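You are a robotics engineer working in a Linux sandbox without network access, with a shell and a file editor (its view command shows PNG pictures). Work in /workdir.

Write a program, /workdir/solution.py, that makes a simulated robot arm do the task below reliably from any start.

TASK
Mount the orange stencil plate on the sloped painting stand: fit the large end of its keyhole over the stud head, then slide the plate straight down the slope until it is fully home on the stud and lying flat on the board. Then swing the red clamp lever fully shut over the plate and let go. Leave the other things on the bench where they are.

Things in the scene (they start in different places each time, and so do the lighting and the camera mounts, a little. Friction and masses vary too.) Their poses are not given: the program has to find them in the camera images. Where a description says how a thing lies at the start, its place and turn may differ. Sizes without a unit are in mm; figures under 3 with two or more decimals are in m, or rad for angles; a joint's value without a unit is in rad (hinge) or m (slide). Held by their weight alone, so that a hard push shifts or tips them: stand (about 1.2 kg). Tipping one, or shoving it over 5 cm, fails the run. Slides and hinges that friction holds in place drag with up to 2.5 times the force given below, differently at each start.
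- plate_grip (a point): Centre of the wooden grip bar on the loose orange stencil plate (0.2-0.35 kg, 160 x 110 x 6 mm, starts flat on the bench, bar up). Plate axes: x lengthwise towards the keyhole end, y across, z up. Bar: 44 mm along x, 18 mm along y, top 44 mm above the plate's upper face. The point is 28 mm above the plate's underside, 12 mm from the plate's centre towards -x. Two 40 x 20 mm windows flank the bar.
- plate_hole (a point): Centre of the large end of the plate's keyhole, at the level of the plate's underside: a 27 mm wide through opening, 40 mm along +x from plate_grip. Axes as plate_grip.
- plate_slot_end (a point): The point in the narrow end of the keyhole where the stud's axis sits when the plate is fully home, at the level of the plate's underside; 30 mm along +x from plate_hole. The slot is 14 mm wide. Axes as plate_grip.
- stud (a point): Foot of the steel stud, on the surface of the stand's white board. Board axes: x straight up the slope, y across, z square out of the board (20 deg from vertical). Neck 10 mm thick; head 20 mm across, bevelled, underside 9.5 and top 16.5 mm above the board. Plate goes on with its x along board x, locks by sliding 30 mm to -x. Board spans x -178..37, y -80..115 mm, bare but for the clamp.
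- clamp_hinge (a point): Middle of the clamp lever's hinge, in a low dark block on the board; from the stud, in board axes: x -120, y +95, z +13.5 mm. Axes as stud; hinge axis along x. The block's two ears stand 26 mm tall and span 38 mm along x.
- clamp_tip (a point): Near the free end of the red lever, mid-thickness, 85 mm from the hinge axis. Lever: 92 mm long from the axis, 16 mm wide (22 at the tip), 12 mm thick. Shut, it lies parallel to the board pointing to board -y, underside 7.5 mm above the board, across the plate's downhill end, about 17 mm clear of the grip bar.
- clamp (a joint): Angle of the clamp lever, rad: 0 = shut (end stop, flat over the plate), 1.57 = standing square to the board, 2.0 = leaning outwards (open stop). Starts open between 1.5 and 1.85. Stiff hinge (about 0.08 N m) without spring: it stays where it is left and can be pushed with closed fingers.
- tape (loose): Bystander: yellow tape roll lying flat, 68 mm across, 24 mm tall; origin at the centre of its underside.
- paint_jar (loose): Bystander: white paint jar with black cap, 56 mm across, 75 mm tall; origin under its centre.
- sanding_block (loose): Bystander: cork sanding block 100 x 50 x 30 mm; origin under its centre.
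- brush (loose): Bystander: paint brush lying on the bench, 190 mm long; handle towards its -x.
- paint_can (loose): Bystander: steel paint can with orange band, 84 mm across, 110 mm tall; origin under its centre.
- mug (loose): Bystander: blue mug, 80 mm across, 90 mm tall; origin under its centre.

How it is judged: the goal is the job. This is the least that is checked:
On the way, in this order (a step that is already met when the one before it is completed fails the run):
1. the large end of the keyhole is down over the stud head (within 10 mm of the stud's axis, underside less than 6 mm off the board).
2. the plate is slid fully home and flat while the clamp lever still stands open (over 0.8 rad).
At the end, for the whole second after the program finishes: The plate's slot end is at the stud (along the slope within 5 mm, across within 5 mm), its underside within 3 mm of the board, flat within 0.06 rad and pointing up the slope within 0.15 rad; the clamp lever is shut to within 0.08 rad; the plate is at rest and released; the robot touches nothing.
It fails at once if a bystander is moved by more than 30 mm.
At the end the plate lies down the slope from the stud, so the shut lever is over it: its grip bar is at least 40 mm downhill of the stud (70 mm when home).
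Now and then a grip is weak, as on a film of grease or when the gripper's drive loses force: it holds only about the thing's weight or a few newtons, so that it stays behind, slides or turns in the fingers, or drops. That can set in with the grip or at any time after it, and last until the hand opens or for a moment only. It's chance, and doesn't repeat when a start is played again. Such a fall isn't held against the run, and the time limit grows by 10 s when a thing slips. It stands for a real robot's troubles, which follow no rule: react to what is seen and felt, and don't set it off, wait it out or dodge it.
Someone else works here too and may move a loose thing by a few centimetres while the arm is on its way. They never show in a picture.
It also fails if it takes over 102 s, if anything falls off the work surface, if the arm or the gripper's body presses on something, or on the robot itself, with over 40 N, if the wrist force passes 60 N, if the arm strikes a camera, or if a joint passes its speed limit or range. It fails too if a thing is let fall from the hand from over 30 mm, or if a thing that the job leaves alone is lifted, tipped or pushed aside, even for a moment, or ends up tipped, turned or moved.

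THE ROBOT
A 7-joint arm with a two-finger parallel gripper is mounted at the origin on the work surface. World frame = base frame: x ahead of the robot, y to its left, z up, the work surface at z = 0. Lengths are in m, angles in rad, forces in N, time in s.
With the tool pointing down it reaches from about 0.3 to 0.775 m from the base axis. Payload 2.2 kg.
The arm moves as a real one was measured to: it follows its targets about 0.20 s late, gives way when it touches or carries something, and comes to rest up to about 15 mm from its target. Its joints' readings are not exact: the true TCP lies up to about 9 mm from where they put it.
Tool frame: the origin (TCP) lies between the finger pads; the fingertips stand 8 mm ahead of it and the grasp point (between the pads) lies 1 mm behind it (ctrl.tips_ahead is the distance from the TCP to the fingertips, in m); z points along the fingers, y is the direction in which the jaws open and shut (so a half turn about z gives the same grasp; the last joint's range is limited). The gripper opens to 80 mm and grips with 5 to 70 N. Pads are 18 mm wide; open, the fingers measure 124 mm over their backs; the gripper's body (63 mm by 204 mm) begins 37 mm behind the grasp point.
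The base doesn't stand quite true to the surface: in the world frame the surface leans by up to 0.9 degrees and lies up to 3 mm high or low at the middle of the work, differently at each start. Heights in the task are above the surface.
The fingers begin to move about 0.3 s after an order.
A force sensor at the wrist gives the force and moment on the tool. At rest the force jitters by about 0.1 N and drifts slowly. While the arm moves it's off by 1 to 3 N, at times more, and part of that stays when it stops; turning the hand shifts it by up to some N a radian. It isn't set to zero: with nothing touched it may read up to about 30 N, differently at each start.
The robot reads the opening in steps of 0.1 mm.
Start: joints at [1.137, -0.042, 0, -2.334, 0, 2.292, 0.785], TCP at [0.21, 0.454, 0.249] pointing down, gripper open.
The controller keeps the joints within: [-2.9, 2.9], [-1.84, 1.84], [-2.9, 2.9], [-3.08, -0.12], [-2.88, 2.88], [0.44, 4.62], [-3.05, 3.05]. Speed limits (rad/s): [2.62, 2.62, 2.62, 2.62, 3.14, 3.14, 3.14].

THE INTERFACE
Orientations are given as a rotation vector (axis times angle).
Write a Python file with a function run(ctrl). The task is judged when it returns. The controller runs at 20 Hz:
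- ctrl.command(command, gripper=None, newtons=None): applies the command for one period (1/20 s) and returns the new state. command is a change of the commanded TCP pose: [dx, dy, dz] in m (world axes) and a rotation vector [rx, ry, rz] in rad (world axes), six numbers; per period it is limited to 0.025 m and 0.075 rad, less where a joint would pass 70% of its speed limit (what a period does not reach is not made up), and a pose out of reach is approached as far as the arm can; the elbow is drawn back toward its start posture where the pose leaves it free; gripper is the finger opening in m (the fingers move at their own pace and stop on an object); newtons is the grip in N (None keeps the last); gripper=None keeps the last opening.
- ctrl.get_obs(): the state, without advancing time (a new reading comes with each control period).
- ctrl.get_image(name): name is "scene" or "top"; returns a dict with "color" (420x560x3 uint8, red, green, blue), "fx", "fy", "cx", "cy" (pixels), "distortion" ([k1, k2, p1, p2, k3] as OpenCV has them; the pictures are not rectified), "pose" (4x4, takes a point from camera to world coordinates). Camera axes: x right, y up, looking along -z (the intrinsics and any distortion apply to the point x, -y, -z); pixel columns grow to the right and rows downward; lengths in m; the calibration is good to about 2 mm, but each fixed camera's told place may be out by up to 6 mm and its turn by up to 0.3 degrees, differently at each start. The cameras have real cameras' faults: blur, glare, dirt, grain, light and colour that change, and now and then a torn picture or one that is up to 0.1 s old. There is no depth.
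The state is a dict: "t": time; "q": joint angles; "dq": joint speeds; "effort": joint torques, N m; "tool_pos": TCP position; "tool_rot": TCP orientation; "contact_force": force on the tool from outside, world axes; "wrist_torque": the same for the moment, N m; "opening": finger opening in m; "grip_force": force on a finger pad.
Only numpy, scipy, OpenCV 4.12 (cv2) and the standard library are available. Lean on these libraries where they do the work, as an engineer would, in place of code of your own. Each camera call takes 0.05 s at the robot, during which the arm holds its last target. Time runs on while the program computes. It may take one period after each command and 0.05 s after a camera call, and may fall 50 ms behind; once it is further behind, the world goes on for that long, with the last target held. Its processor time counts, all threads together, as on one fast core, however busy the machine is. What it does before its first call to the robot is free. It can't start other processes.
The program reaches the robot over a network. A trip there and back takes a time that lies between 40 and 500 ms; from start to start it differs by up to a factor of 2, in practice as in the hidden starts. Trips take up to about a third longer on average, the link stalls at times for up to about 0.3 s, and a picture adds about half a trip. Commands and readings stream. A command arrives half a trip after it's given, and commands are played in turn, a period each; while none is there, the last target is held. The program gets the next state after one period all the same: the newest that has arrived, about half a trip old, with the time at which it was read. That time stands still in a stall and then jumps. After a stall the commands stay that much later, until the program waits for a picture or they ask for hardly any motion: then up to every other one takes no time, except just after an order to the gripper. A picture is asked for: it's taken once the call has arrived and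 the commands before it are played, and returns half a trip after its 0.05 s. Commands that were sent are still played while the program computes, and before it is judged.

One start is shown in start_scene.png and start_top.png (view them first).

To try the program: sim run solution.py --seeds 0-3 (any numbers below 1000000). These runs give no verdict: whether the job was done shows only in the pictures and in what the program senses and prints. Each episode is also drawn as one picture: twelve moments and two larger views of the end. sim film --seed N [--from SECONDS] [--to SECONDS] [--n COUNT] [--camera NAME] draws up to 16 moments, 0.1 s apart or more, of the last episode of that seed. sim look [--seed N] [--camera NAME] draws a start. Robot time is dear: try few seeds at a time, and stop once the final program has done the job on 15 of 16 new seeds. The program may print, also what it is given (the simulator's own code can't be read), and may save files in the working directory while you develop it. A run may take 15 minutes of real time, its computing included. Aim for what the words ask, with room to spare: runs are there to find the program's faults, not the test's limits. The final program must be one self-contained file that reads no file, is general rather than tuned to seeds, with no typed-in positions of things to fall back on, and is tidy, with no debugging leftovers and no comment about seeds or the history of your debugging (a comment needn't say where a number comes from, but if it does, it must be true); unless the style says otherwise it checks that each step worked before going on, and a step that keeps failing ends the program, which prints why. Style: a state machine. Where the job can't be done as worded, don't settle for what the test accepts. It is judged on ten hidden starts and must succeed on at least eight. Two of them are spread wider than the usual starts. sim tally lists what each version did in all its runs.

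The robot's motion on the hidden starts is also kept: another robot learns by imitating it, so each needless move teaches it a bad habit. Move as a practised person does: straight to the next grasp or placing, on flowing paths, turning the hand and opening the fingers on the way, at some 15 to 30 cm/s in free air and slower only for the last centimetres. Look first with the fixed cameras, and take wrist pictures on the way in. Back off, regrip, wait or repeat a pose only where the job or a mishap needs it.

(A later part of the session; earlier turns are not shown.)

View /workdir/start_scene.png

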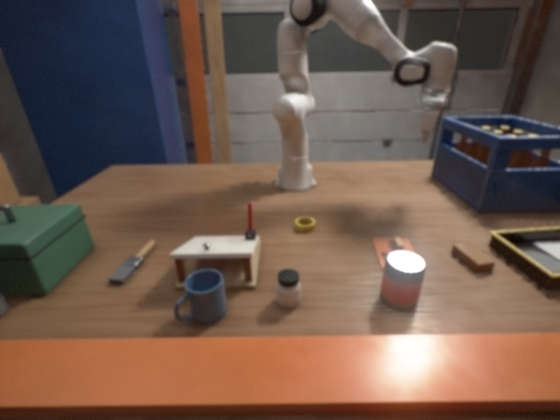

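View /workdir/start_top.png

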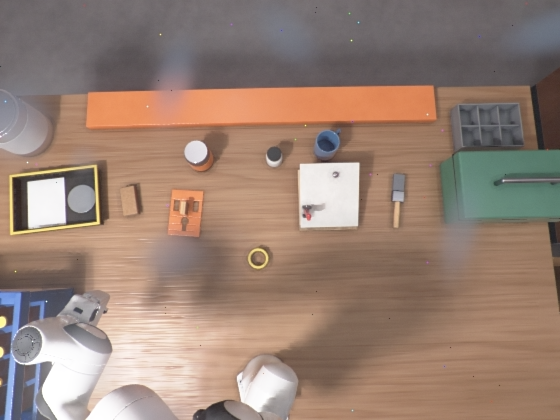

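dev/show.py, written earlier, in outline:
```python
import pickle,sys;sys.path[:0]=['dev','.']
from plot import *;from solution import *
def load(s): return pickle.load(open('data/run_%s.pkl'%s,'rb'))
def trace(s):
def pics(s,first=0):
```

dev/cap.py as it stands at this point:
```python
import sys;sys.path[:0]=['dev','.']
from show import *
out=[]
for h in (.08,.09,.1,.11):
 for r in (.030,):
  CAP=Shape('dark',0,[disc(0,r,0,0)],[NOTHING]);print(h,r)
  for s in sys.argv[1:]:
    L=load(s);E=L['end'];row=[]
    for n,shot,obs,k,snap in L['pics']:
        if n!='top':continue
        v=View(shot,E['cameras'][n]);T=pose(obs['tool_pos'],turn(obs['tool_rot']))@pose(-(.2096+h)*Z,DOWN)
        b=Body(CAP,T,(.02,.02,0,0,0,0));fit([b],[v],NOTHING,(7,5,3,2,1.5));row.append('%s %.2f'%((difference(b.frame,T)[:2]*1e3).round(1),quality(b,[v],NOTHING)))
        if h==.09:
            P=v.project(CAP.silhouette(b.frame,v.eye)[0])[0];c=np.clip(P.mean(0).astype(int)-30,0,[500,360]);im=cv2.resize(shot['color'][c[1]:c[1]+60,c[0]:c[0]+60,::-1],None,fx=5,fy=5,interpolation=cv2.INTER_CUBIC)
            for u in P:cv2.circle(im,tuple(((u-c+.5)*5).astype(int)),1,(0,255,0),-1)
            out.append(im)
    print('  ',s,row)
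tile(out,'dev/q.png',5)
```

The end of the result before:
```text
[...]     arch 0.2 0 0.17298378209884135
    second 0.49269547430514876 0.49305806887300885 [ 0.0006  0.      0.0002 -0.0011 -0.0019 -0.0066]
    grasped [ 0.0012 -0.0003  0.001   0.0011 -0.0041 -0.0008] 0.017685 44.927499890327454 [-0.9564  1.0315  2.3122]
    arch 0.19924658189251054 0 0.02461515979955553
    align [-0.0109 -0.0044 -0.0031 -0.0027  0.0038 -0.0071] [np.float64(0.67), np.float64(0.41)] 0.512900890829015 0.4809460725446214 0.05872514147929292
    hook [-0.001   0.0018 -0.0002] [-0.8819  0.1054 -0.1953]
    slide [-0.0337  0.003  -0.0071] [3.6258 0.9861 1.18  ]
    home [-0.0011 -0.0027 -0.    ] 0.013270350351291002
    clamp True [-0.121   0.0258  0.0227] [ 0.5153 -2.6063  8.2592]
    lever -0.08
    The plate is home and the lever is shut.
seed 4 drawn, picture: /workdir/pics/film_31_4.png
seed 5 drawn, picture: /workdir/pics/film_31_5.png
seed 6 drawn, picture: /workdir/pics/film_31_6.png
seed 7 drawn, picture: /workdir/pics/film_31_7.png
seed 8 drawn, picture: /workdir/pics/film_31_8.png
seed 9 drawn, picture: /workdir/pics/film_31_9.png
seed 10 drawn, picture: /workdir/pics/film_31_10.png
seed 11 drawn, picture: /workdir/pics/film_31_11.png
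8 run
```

```bash
cd /workdir; python dev/show.py 6 9; python - <<'E'
import sys;sys.path[:0]=['dev','.']
from show import *
tile(pics('6',4)[:6]+pics('9',4)[:2]+pics('11',4)[:2]+pics('5',4)[:3]+pics('8',4)[:3],'dev/q.png')
for s,t in (('2',4.5),('3',2.8),('8',4.3),('9',3.4)):
    L=load(s);T=[x[3]['t'] for x in L['steps']]+[L['pics'][2][2]['t']];P=np.array([x[3]['tool_pos'] for x in L['steps']]+[L['pics'][2][2]['tool_pos']]);o=np.argsort(T)
    p=np.array([np.interp(t,np.array(T)[o],P[o,k]) for k in range(3)]);print(s,p-L['end']['rest'][:3,3],L['pics'][2][2]['t'])
E
```

View /workdir/dev/q.png

View /workdir/dev/p.png

```text
[('survey', 0, 0.0), ('approach', 0, 0.6667), ('grasp', 63, 5.25), ('carry', 101, 7.2333), ('align', 175, 10.925), ('hook', 175, 11.8583), ('slide', 215, 13.925), ('recover', 263, 16.3083), ('recover', 314, 21.6167), ('recover', 326, 25.5833), ('recover', 339, 29.4667), ('recover', 352, 33.475)]
[('survey', 0, 0.0), ('approach', 0, 0.6667), ('grasp', 47, 4.5333), ('carry', 86, 6.6), ('align', 158, 10.15), ('hook', 158, 11.025), ('slide', 195, 12.9583), ('reach_over', 235, 14.9667), ('clamp', 270, 17.2583)]
2 [-0.06840801  0.08847114  0.18334756] 5.3667
3 [-0.177983    0.09919129  0.21469189] 4.0083
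8 [-0.06430185  0.07050603  0.17977793] 5.025
9 [-0.07654672  0.0440426   0.19129019] 4.125
```

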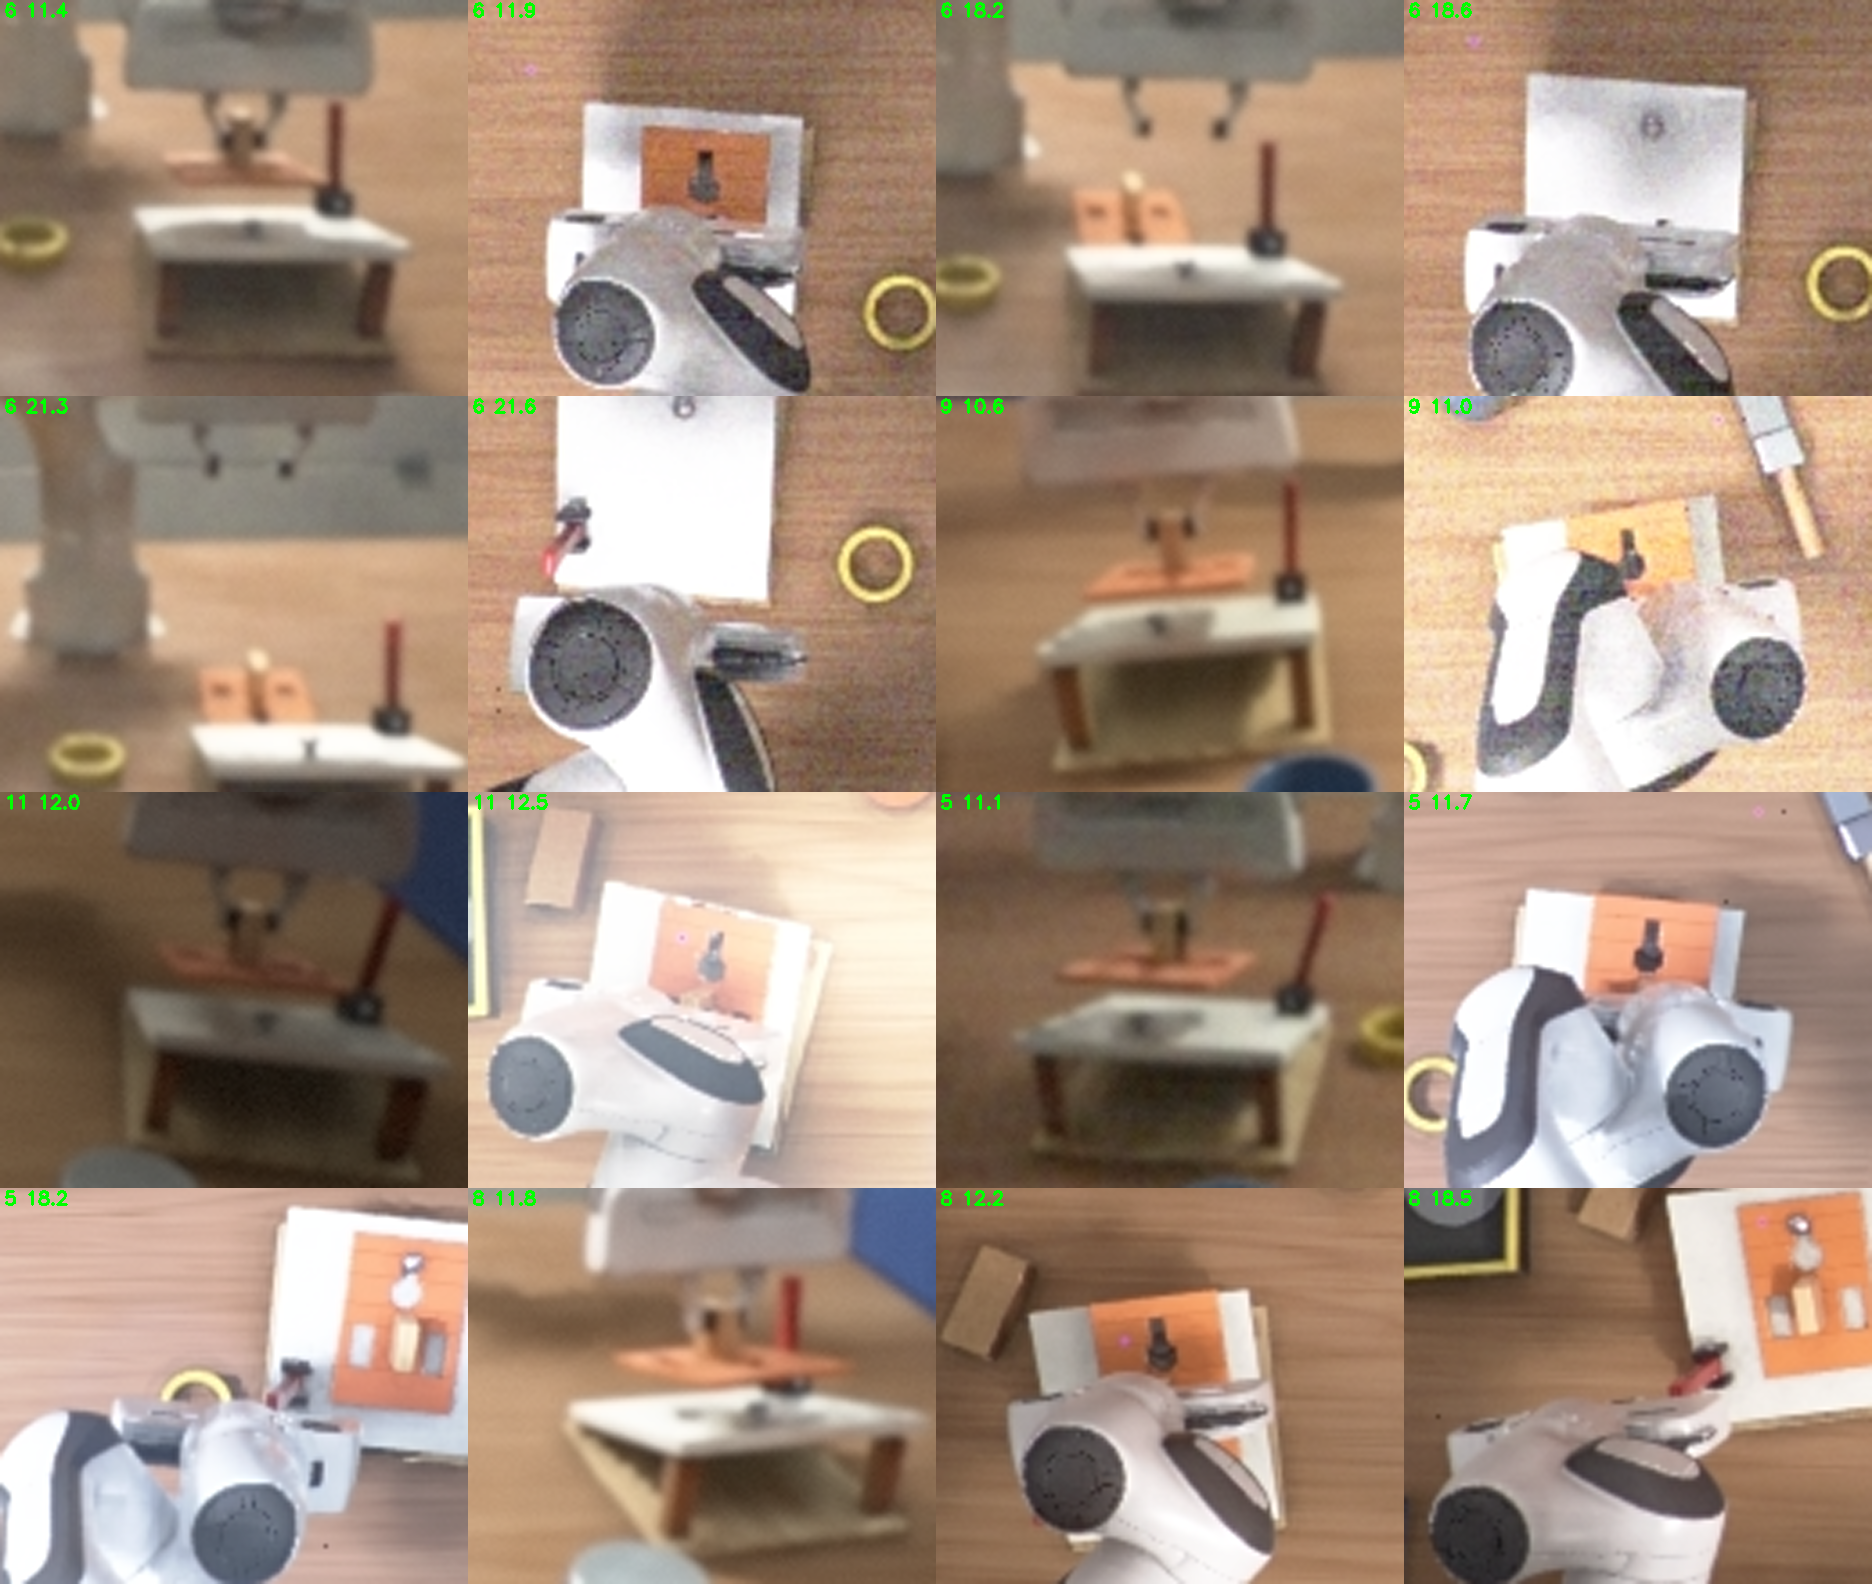

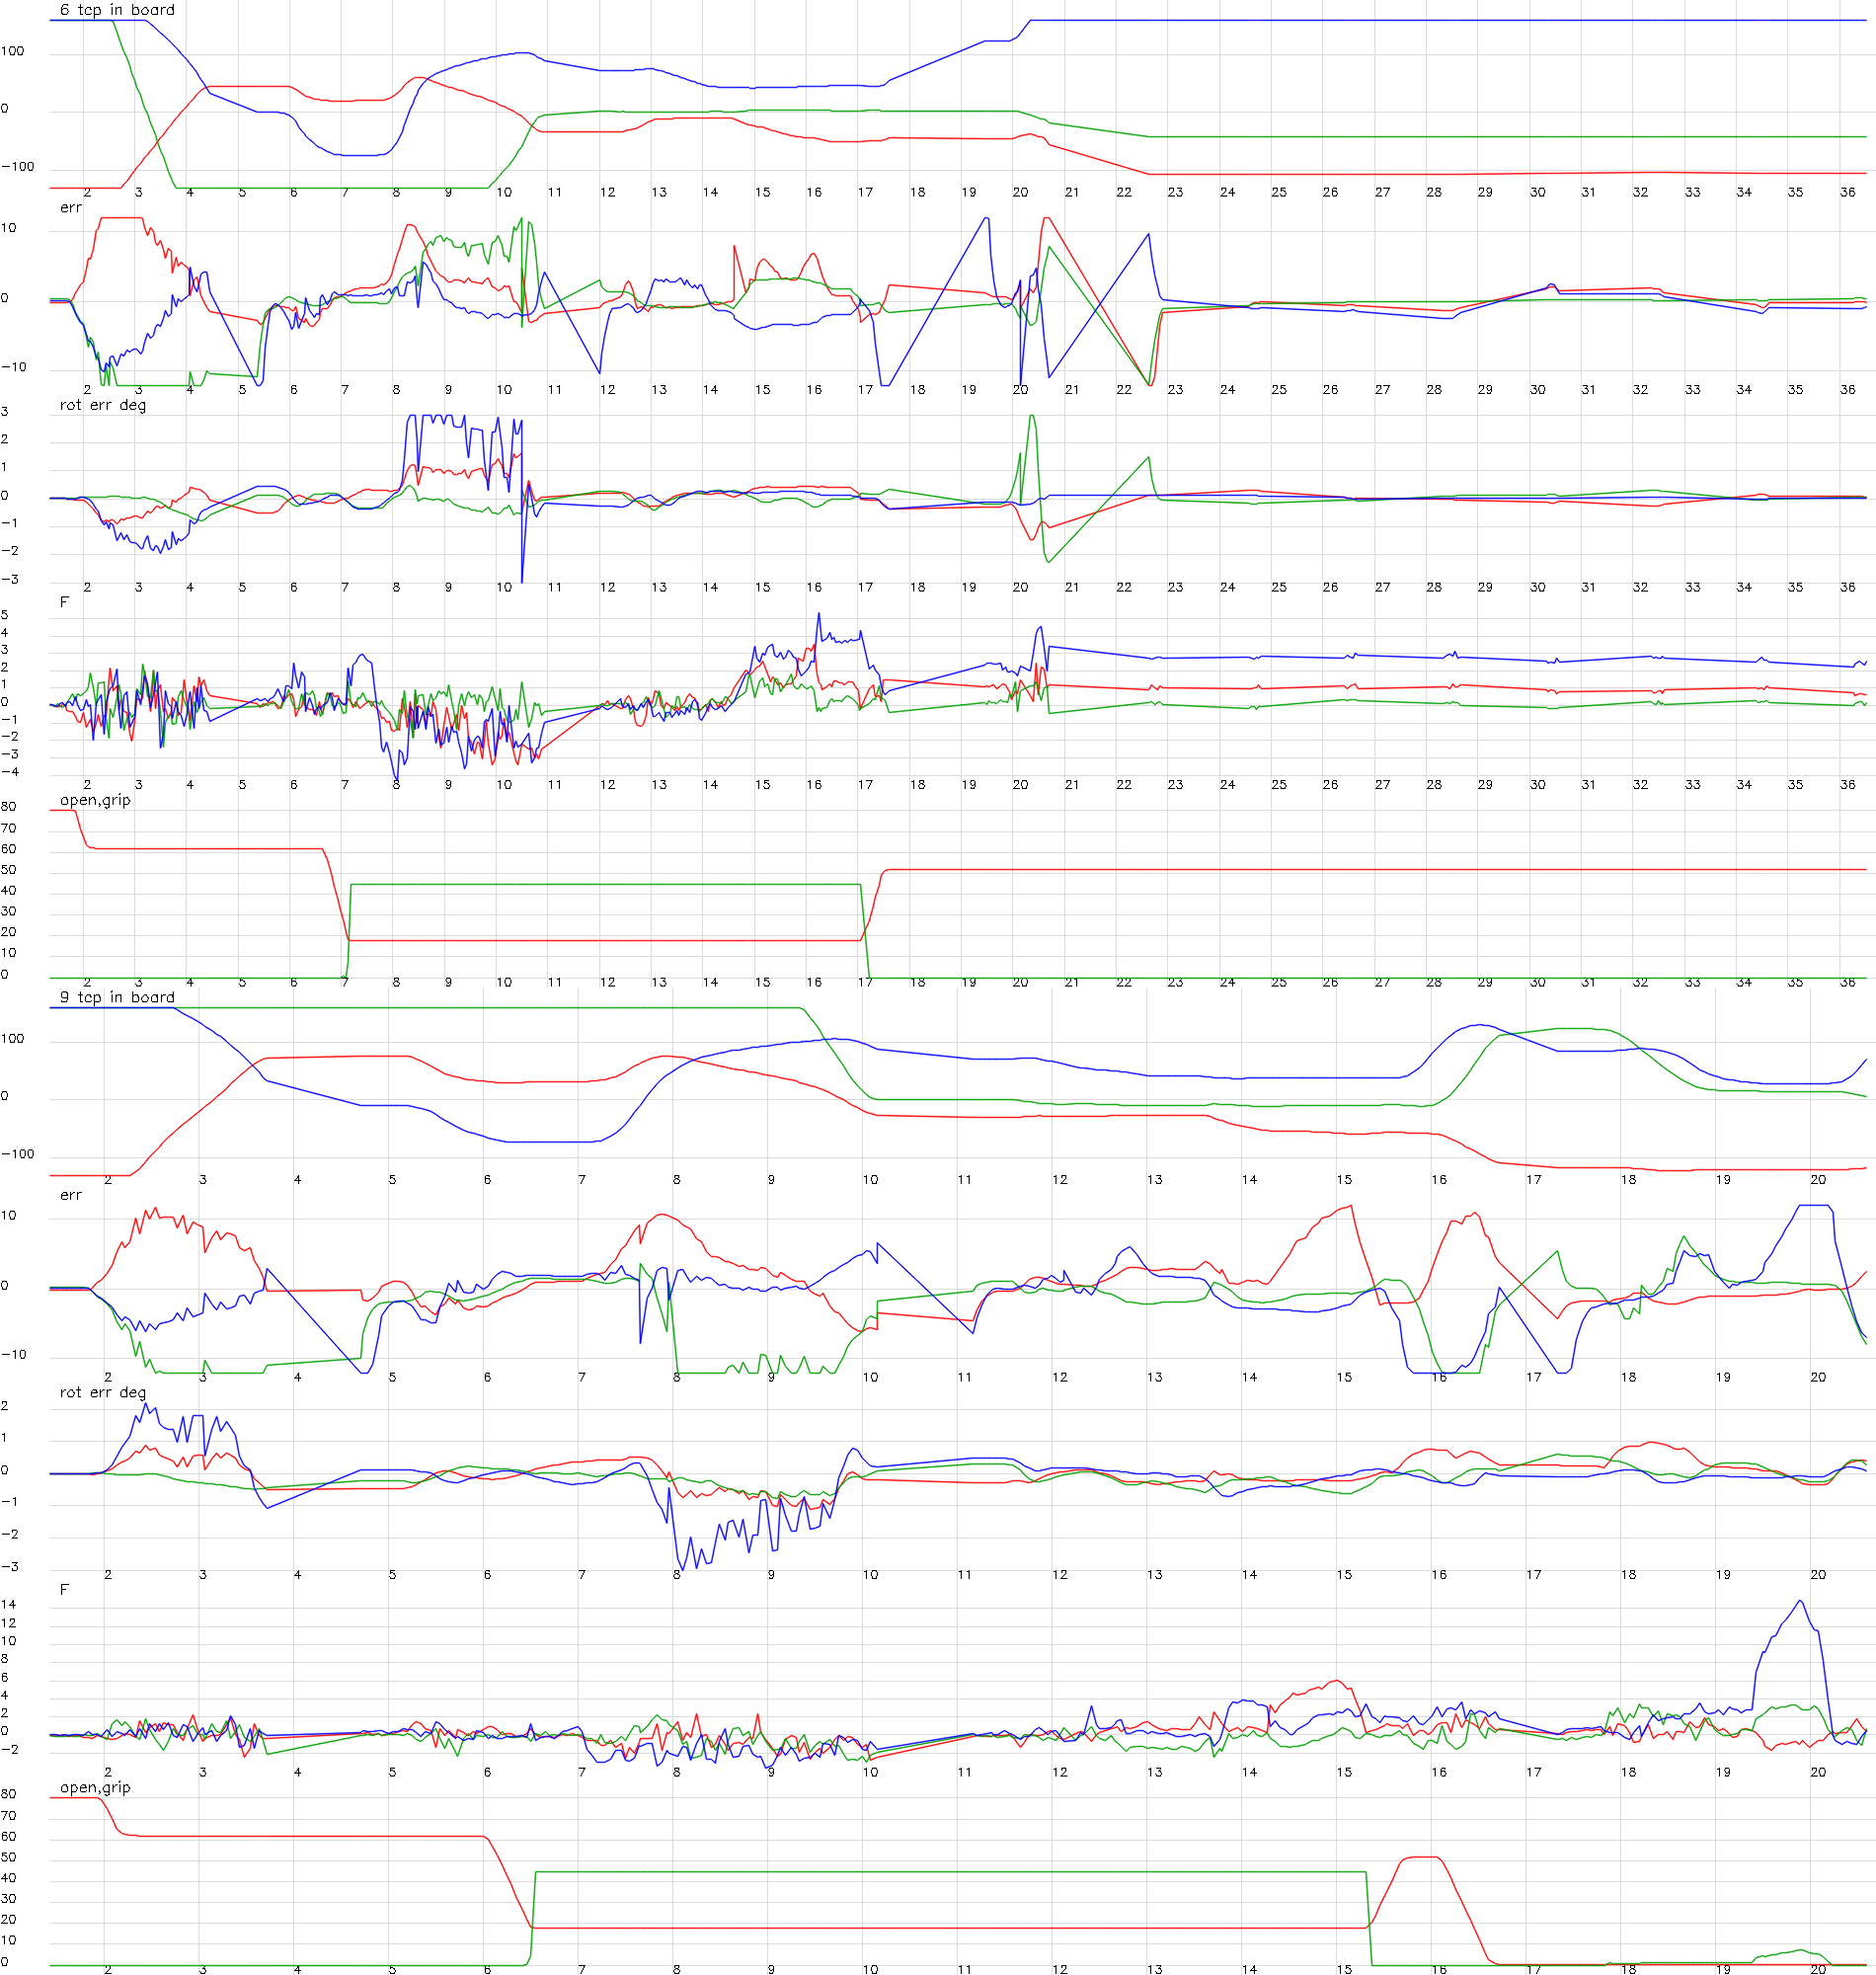

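```bash
cd /workdir; grep -E "^seed .*ran|board" dev/out.txt | cut -c1-130; cat > dev/cap.py <<'E'
import sys;sys.path[:0]=['dev','.']
from show import *
from scipy.optimize import least_squares
def link6(q):
    T,J,O=kinematics(q);z=-T[:3,2];x=unit(O[6]-O[5]);return pose(O[6],np.c_[x,np.cross(z,x),z])
D=[]
for s in range(12):
    L=load(s);E=L['end']
    for i,(n,shot,obs,k,snap) in enumerate(L['pics'][:6]):
        if n=='top' and i>1: D.append((s,i,View(shot,E['cameras'][n]),link6(obs['q'])))
def cap(p): return Shape('dark',0,[disc(0,p[5],0,0)],[NOTHING]),pose(p[:3],turn([p[3],p[4],0]))
p=np.array([0,0,.08,0,0,.032]);off=np.zeros((len(D),2))
for reach in (7,5,4,3,2,2,1.5):
    sh,F=cap(p);M=[]
    for (s,i,v,T),o in zip(D,off):
        b=Body(sh,shifted(T@F,np.r_[o,0]));M.append(v.edges(b,NOTHING,reach))
    def res(x):
        sh,F=cap(x[:6]);r=[]
        for (s,i,v,T),o,(P,sl,of,w) in zip(D,x[6:].reshape(-1,2),M):
            Q=sh.silhouette(shifted(T@F,np.r_[o,0]),v.eye)[0];r.append((((Q-P)*sl).sum(1)-of)*np.sqrt(w)*2)
        return np.concatenate(r+[x[6:]/.005])
    r=least_squares(res,np.r_[p,off.ravel()],loss='soft_l1',x_scale=np.r_[.001,.001,.001,.03,.03,.001,off.ravel()*0+.001]);p=r.x[:6];off=r.x[6:].reshape(-1,2);print(p.round(4),r.cost)
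sh,F=cap(p)
for s in range(12):
    L=load(s);E=L['end'];k=[j for j,d in enumerate(D) if d[0]==s]
    i=[e[1] for e in L['ev'] if e[0]=='slide'][0];j=[e[1] for e in L['ev'] if e[0] in('reach_over','recover')][0]-8
    o=L['steps'][j][3];tb=apply(inv(E['board']),o['tool_pos'])-E['grip'][:3,3]+SLOT_END
    al=heading(E['board']);ap=heading(E['rest']);R=lambda a:turn(-a*Z)[:2,:2]
    b1=R(ap)@off[k[0]];b2=R(al)@off[k[-1]]
    print(s,(off[k]*1e3).round(1).tolist(),'q',[round(quality(Body(sh,shifted(D[m][3]@F,np.r_[off[m],0])),[D[m][2]],NOTHING),2) for m in k],'| truth dx,dy',(-tb[:2]*1e3).round(1),'pred',(np.array([b2[0]-b1[0],b2[1]])*1e3).round(1),'alpha %.1f'%wrapped(ap-al))
E
python dev/cap.py
```

```text
seed 4: ran (22.61 s, 0.85 s of it while the program computed)
    board 0.6959921771636866 0.6940630092997215 [ 0.0006  0.0001  0.      0.     -0.      0.0082]
    board 0.6653644197477941 0.6665008454256964 [-0.0001  0.      0.      0.      0.     -0.001 ]
seed 5: ran (24.04 s, 0.84 s of it while the program computed)
    board 0.5156137673165284 0.5226314028522488 [ 0.0003  0.0001  0.      0.     -0.      0.0097]
    board 0.6286394457137738 0.5935114512530459 [-0.0036  0.0007  0.      0.     -0.     -0.0103]
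seed 6: ran (39.44 s, 9.05 s of it while the program computed)
    board 0.6200572604092635 0.62517492597547 [ 0.0013  0.0002  0.     -0.     -0.     -0.0058]
seed 7: ran (22.92 s, 0.83 s of it while the program computed)
    board 0.6494616832045864 0.6522915010990732 [ 0.0001 -0.0001  0.      0.     -0.      0.0022]
    board 0.6664849984341643 0.6663790826015485 [-0.0004  0.0001  0.      0.     -0.     -0.0006]
seed 8: ran (23.74 s, 0.76 s of it while the program computed)
    board 0.70249403746362 0.7030660389222511 [ 0.0003 -0.0003  0.     -0.     -0.     -0.0048]
    board 0.6823908045911569 0.6649806749880146 [-0.0012 -0.0002  0.     -0.     -0.     -0.0021]
seed 9: ran (22.52 s, 0.89 s of it while the program computed)
    board 0.5420500769625872 0.5402914299428969 [ 0.0013  0.0001  0.     -0.      0.      0.0161]
    board 0.43685749883875324 0.4978521103438177 [-0.0049  0.0002  0.     -0.     -0.     -0.0009]
seed 10: ran (22.96 s, 0.72 s of it while the program computed)
    board 0.6040947748548837 0.5965840680179735 [-0.0011 -0.0007  0.     -0.      0.     -0.0062]
    board 0.7607537142145352 0.7635280241200249 [-0.0027 -0.0004  0.      0.     -0.     -0.0091]
seed 11: ran (25.14 s, 0.81 s of it while the program computed)
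    board 0.631638594929921 0.6424019736776236 [-0.0001 -0.0003  0.     -0.      0.     -0.0126]
    board 0.5972307288360793 0.5826420904844508 [-0.0011 -0.0001  0.      0.      0.     -0.0015]
[-0.002  -0.0008  0.0722  0.0114  0.1929  0.033 ] 130.0141441414369
[-0.0024 -0.0009  0.0735  0.0072  0.2042  0.0333] 83.87107533063948
[-0.0024 -0.0009  0.0735  0.0068  0.2053  0.0333] 72.16940718122251
[-0.0024 -0.0009  0.0735  0.0069  0.2054  0.0333] 71.34598026567875
[-0.0024 -0.0009  0.0734  0.0054  0.2068  0.0333] 64.91257110540094
[-0.0024 -0.0009  0.0734  0.0056  0.207   0.0333] 63.93437387120419
[-0.0024 -0.0009  0.0734  0.0052  0.2069  0.0333] 61.622480394328605
0 [[-3.0, 0.0], [-0.8, 2.2]] q [np.float64(0.7), np.float64(0.68)] | truth dx,dy [-1.1 -2.1] pred [0.6 2. ] alpha -0.6
1 [[-3.8, 1.8], [-3.8, 0.8]] q [np.float64(0.68), np.float64(0.69)] | truth dx,dy [-3.6 12.9] pred [-1.9  1.6] alpha -1.8
2 [[4.5, 1.9], [4.8, 2.2]] q [np.float64(0.66), np.float64(0.66)] | truth dx,dy [-1.7 -2.4] pred [3.  3.1] alpha 1.9
3 [[2.4, -1.3], [3.4, -2.1]] q [np.float64(0.68), np.float64(0.68)] | truth dx,dy [2.1 5.2] pred [ 2.6 -2.2] alpha 0.8
4 [[-2.1, -0.3], [1.1, 0.4]] q [np.float64(0.69), np.float64(0.7)] | truth dx,dy [-6.5 -4.2] pred [-0.4  0.6] alpha -1.9
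5 [[-1.4, -2.1], [-1.4, -0.1]] q [np.float64(0.68), np.float64(0.69)] | truth dx,dy [-5.6  3.6] pred [ 1.  -0.2] alpha 1.5
6 [[-3.9, -0.8], [-3.5, 1.3]] q [np.float64(0.66), np.float64(0.64)] | truth dx,dy [-21.6  -4.3] pred [-7.5  1.1] alpha -2.7
7 [[-1.1, -1.1], [1.7, -1.9]] q [np.float64(0.67), np.float64(0.68)] | truth dx,dy [2.7 4.9] pred [ 3.4 -1.6] alpha 0.7
8 [[-1.0, -2.4], [0.8, -2.0]] q [np.float64(0.67), np.float64(0.68)] | truth dx,dy [-6.7 -4.1] pred [-1.9 -2.1] alpha -2.5
9 [[2.5, 0.5], [1.9, 3.8]] q [np.float64(0.64), np.float64(0.66)] | truth dx,dy [-11.1  10.2] pred [3.6 3.5] alpha 2.1
10 [[-3.3, 1.6], [-0.2, 2.9]] q [np.float64(0.67), np.float64(0.67)] | truth dx,dy [-4.4  0.9] pred [-0.2  2.8] alpha -1.7
11 [[-5.7, -4.2], [-7.0, -0.6]] q [np.float64(0.64), np.float64(0.7)] | truth dx,dy [-7.7 -7.3] pred [-10.9  -2.2] alpha -1.3
```

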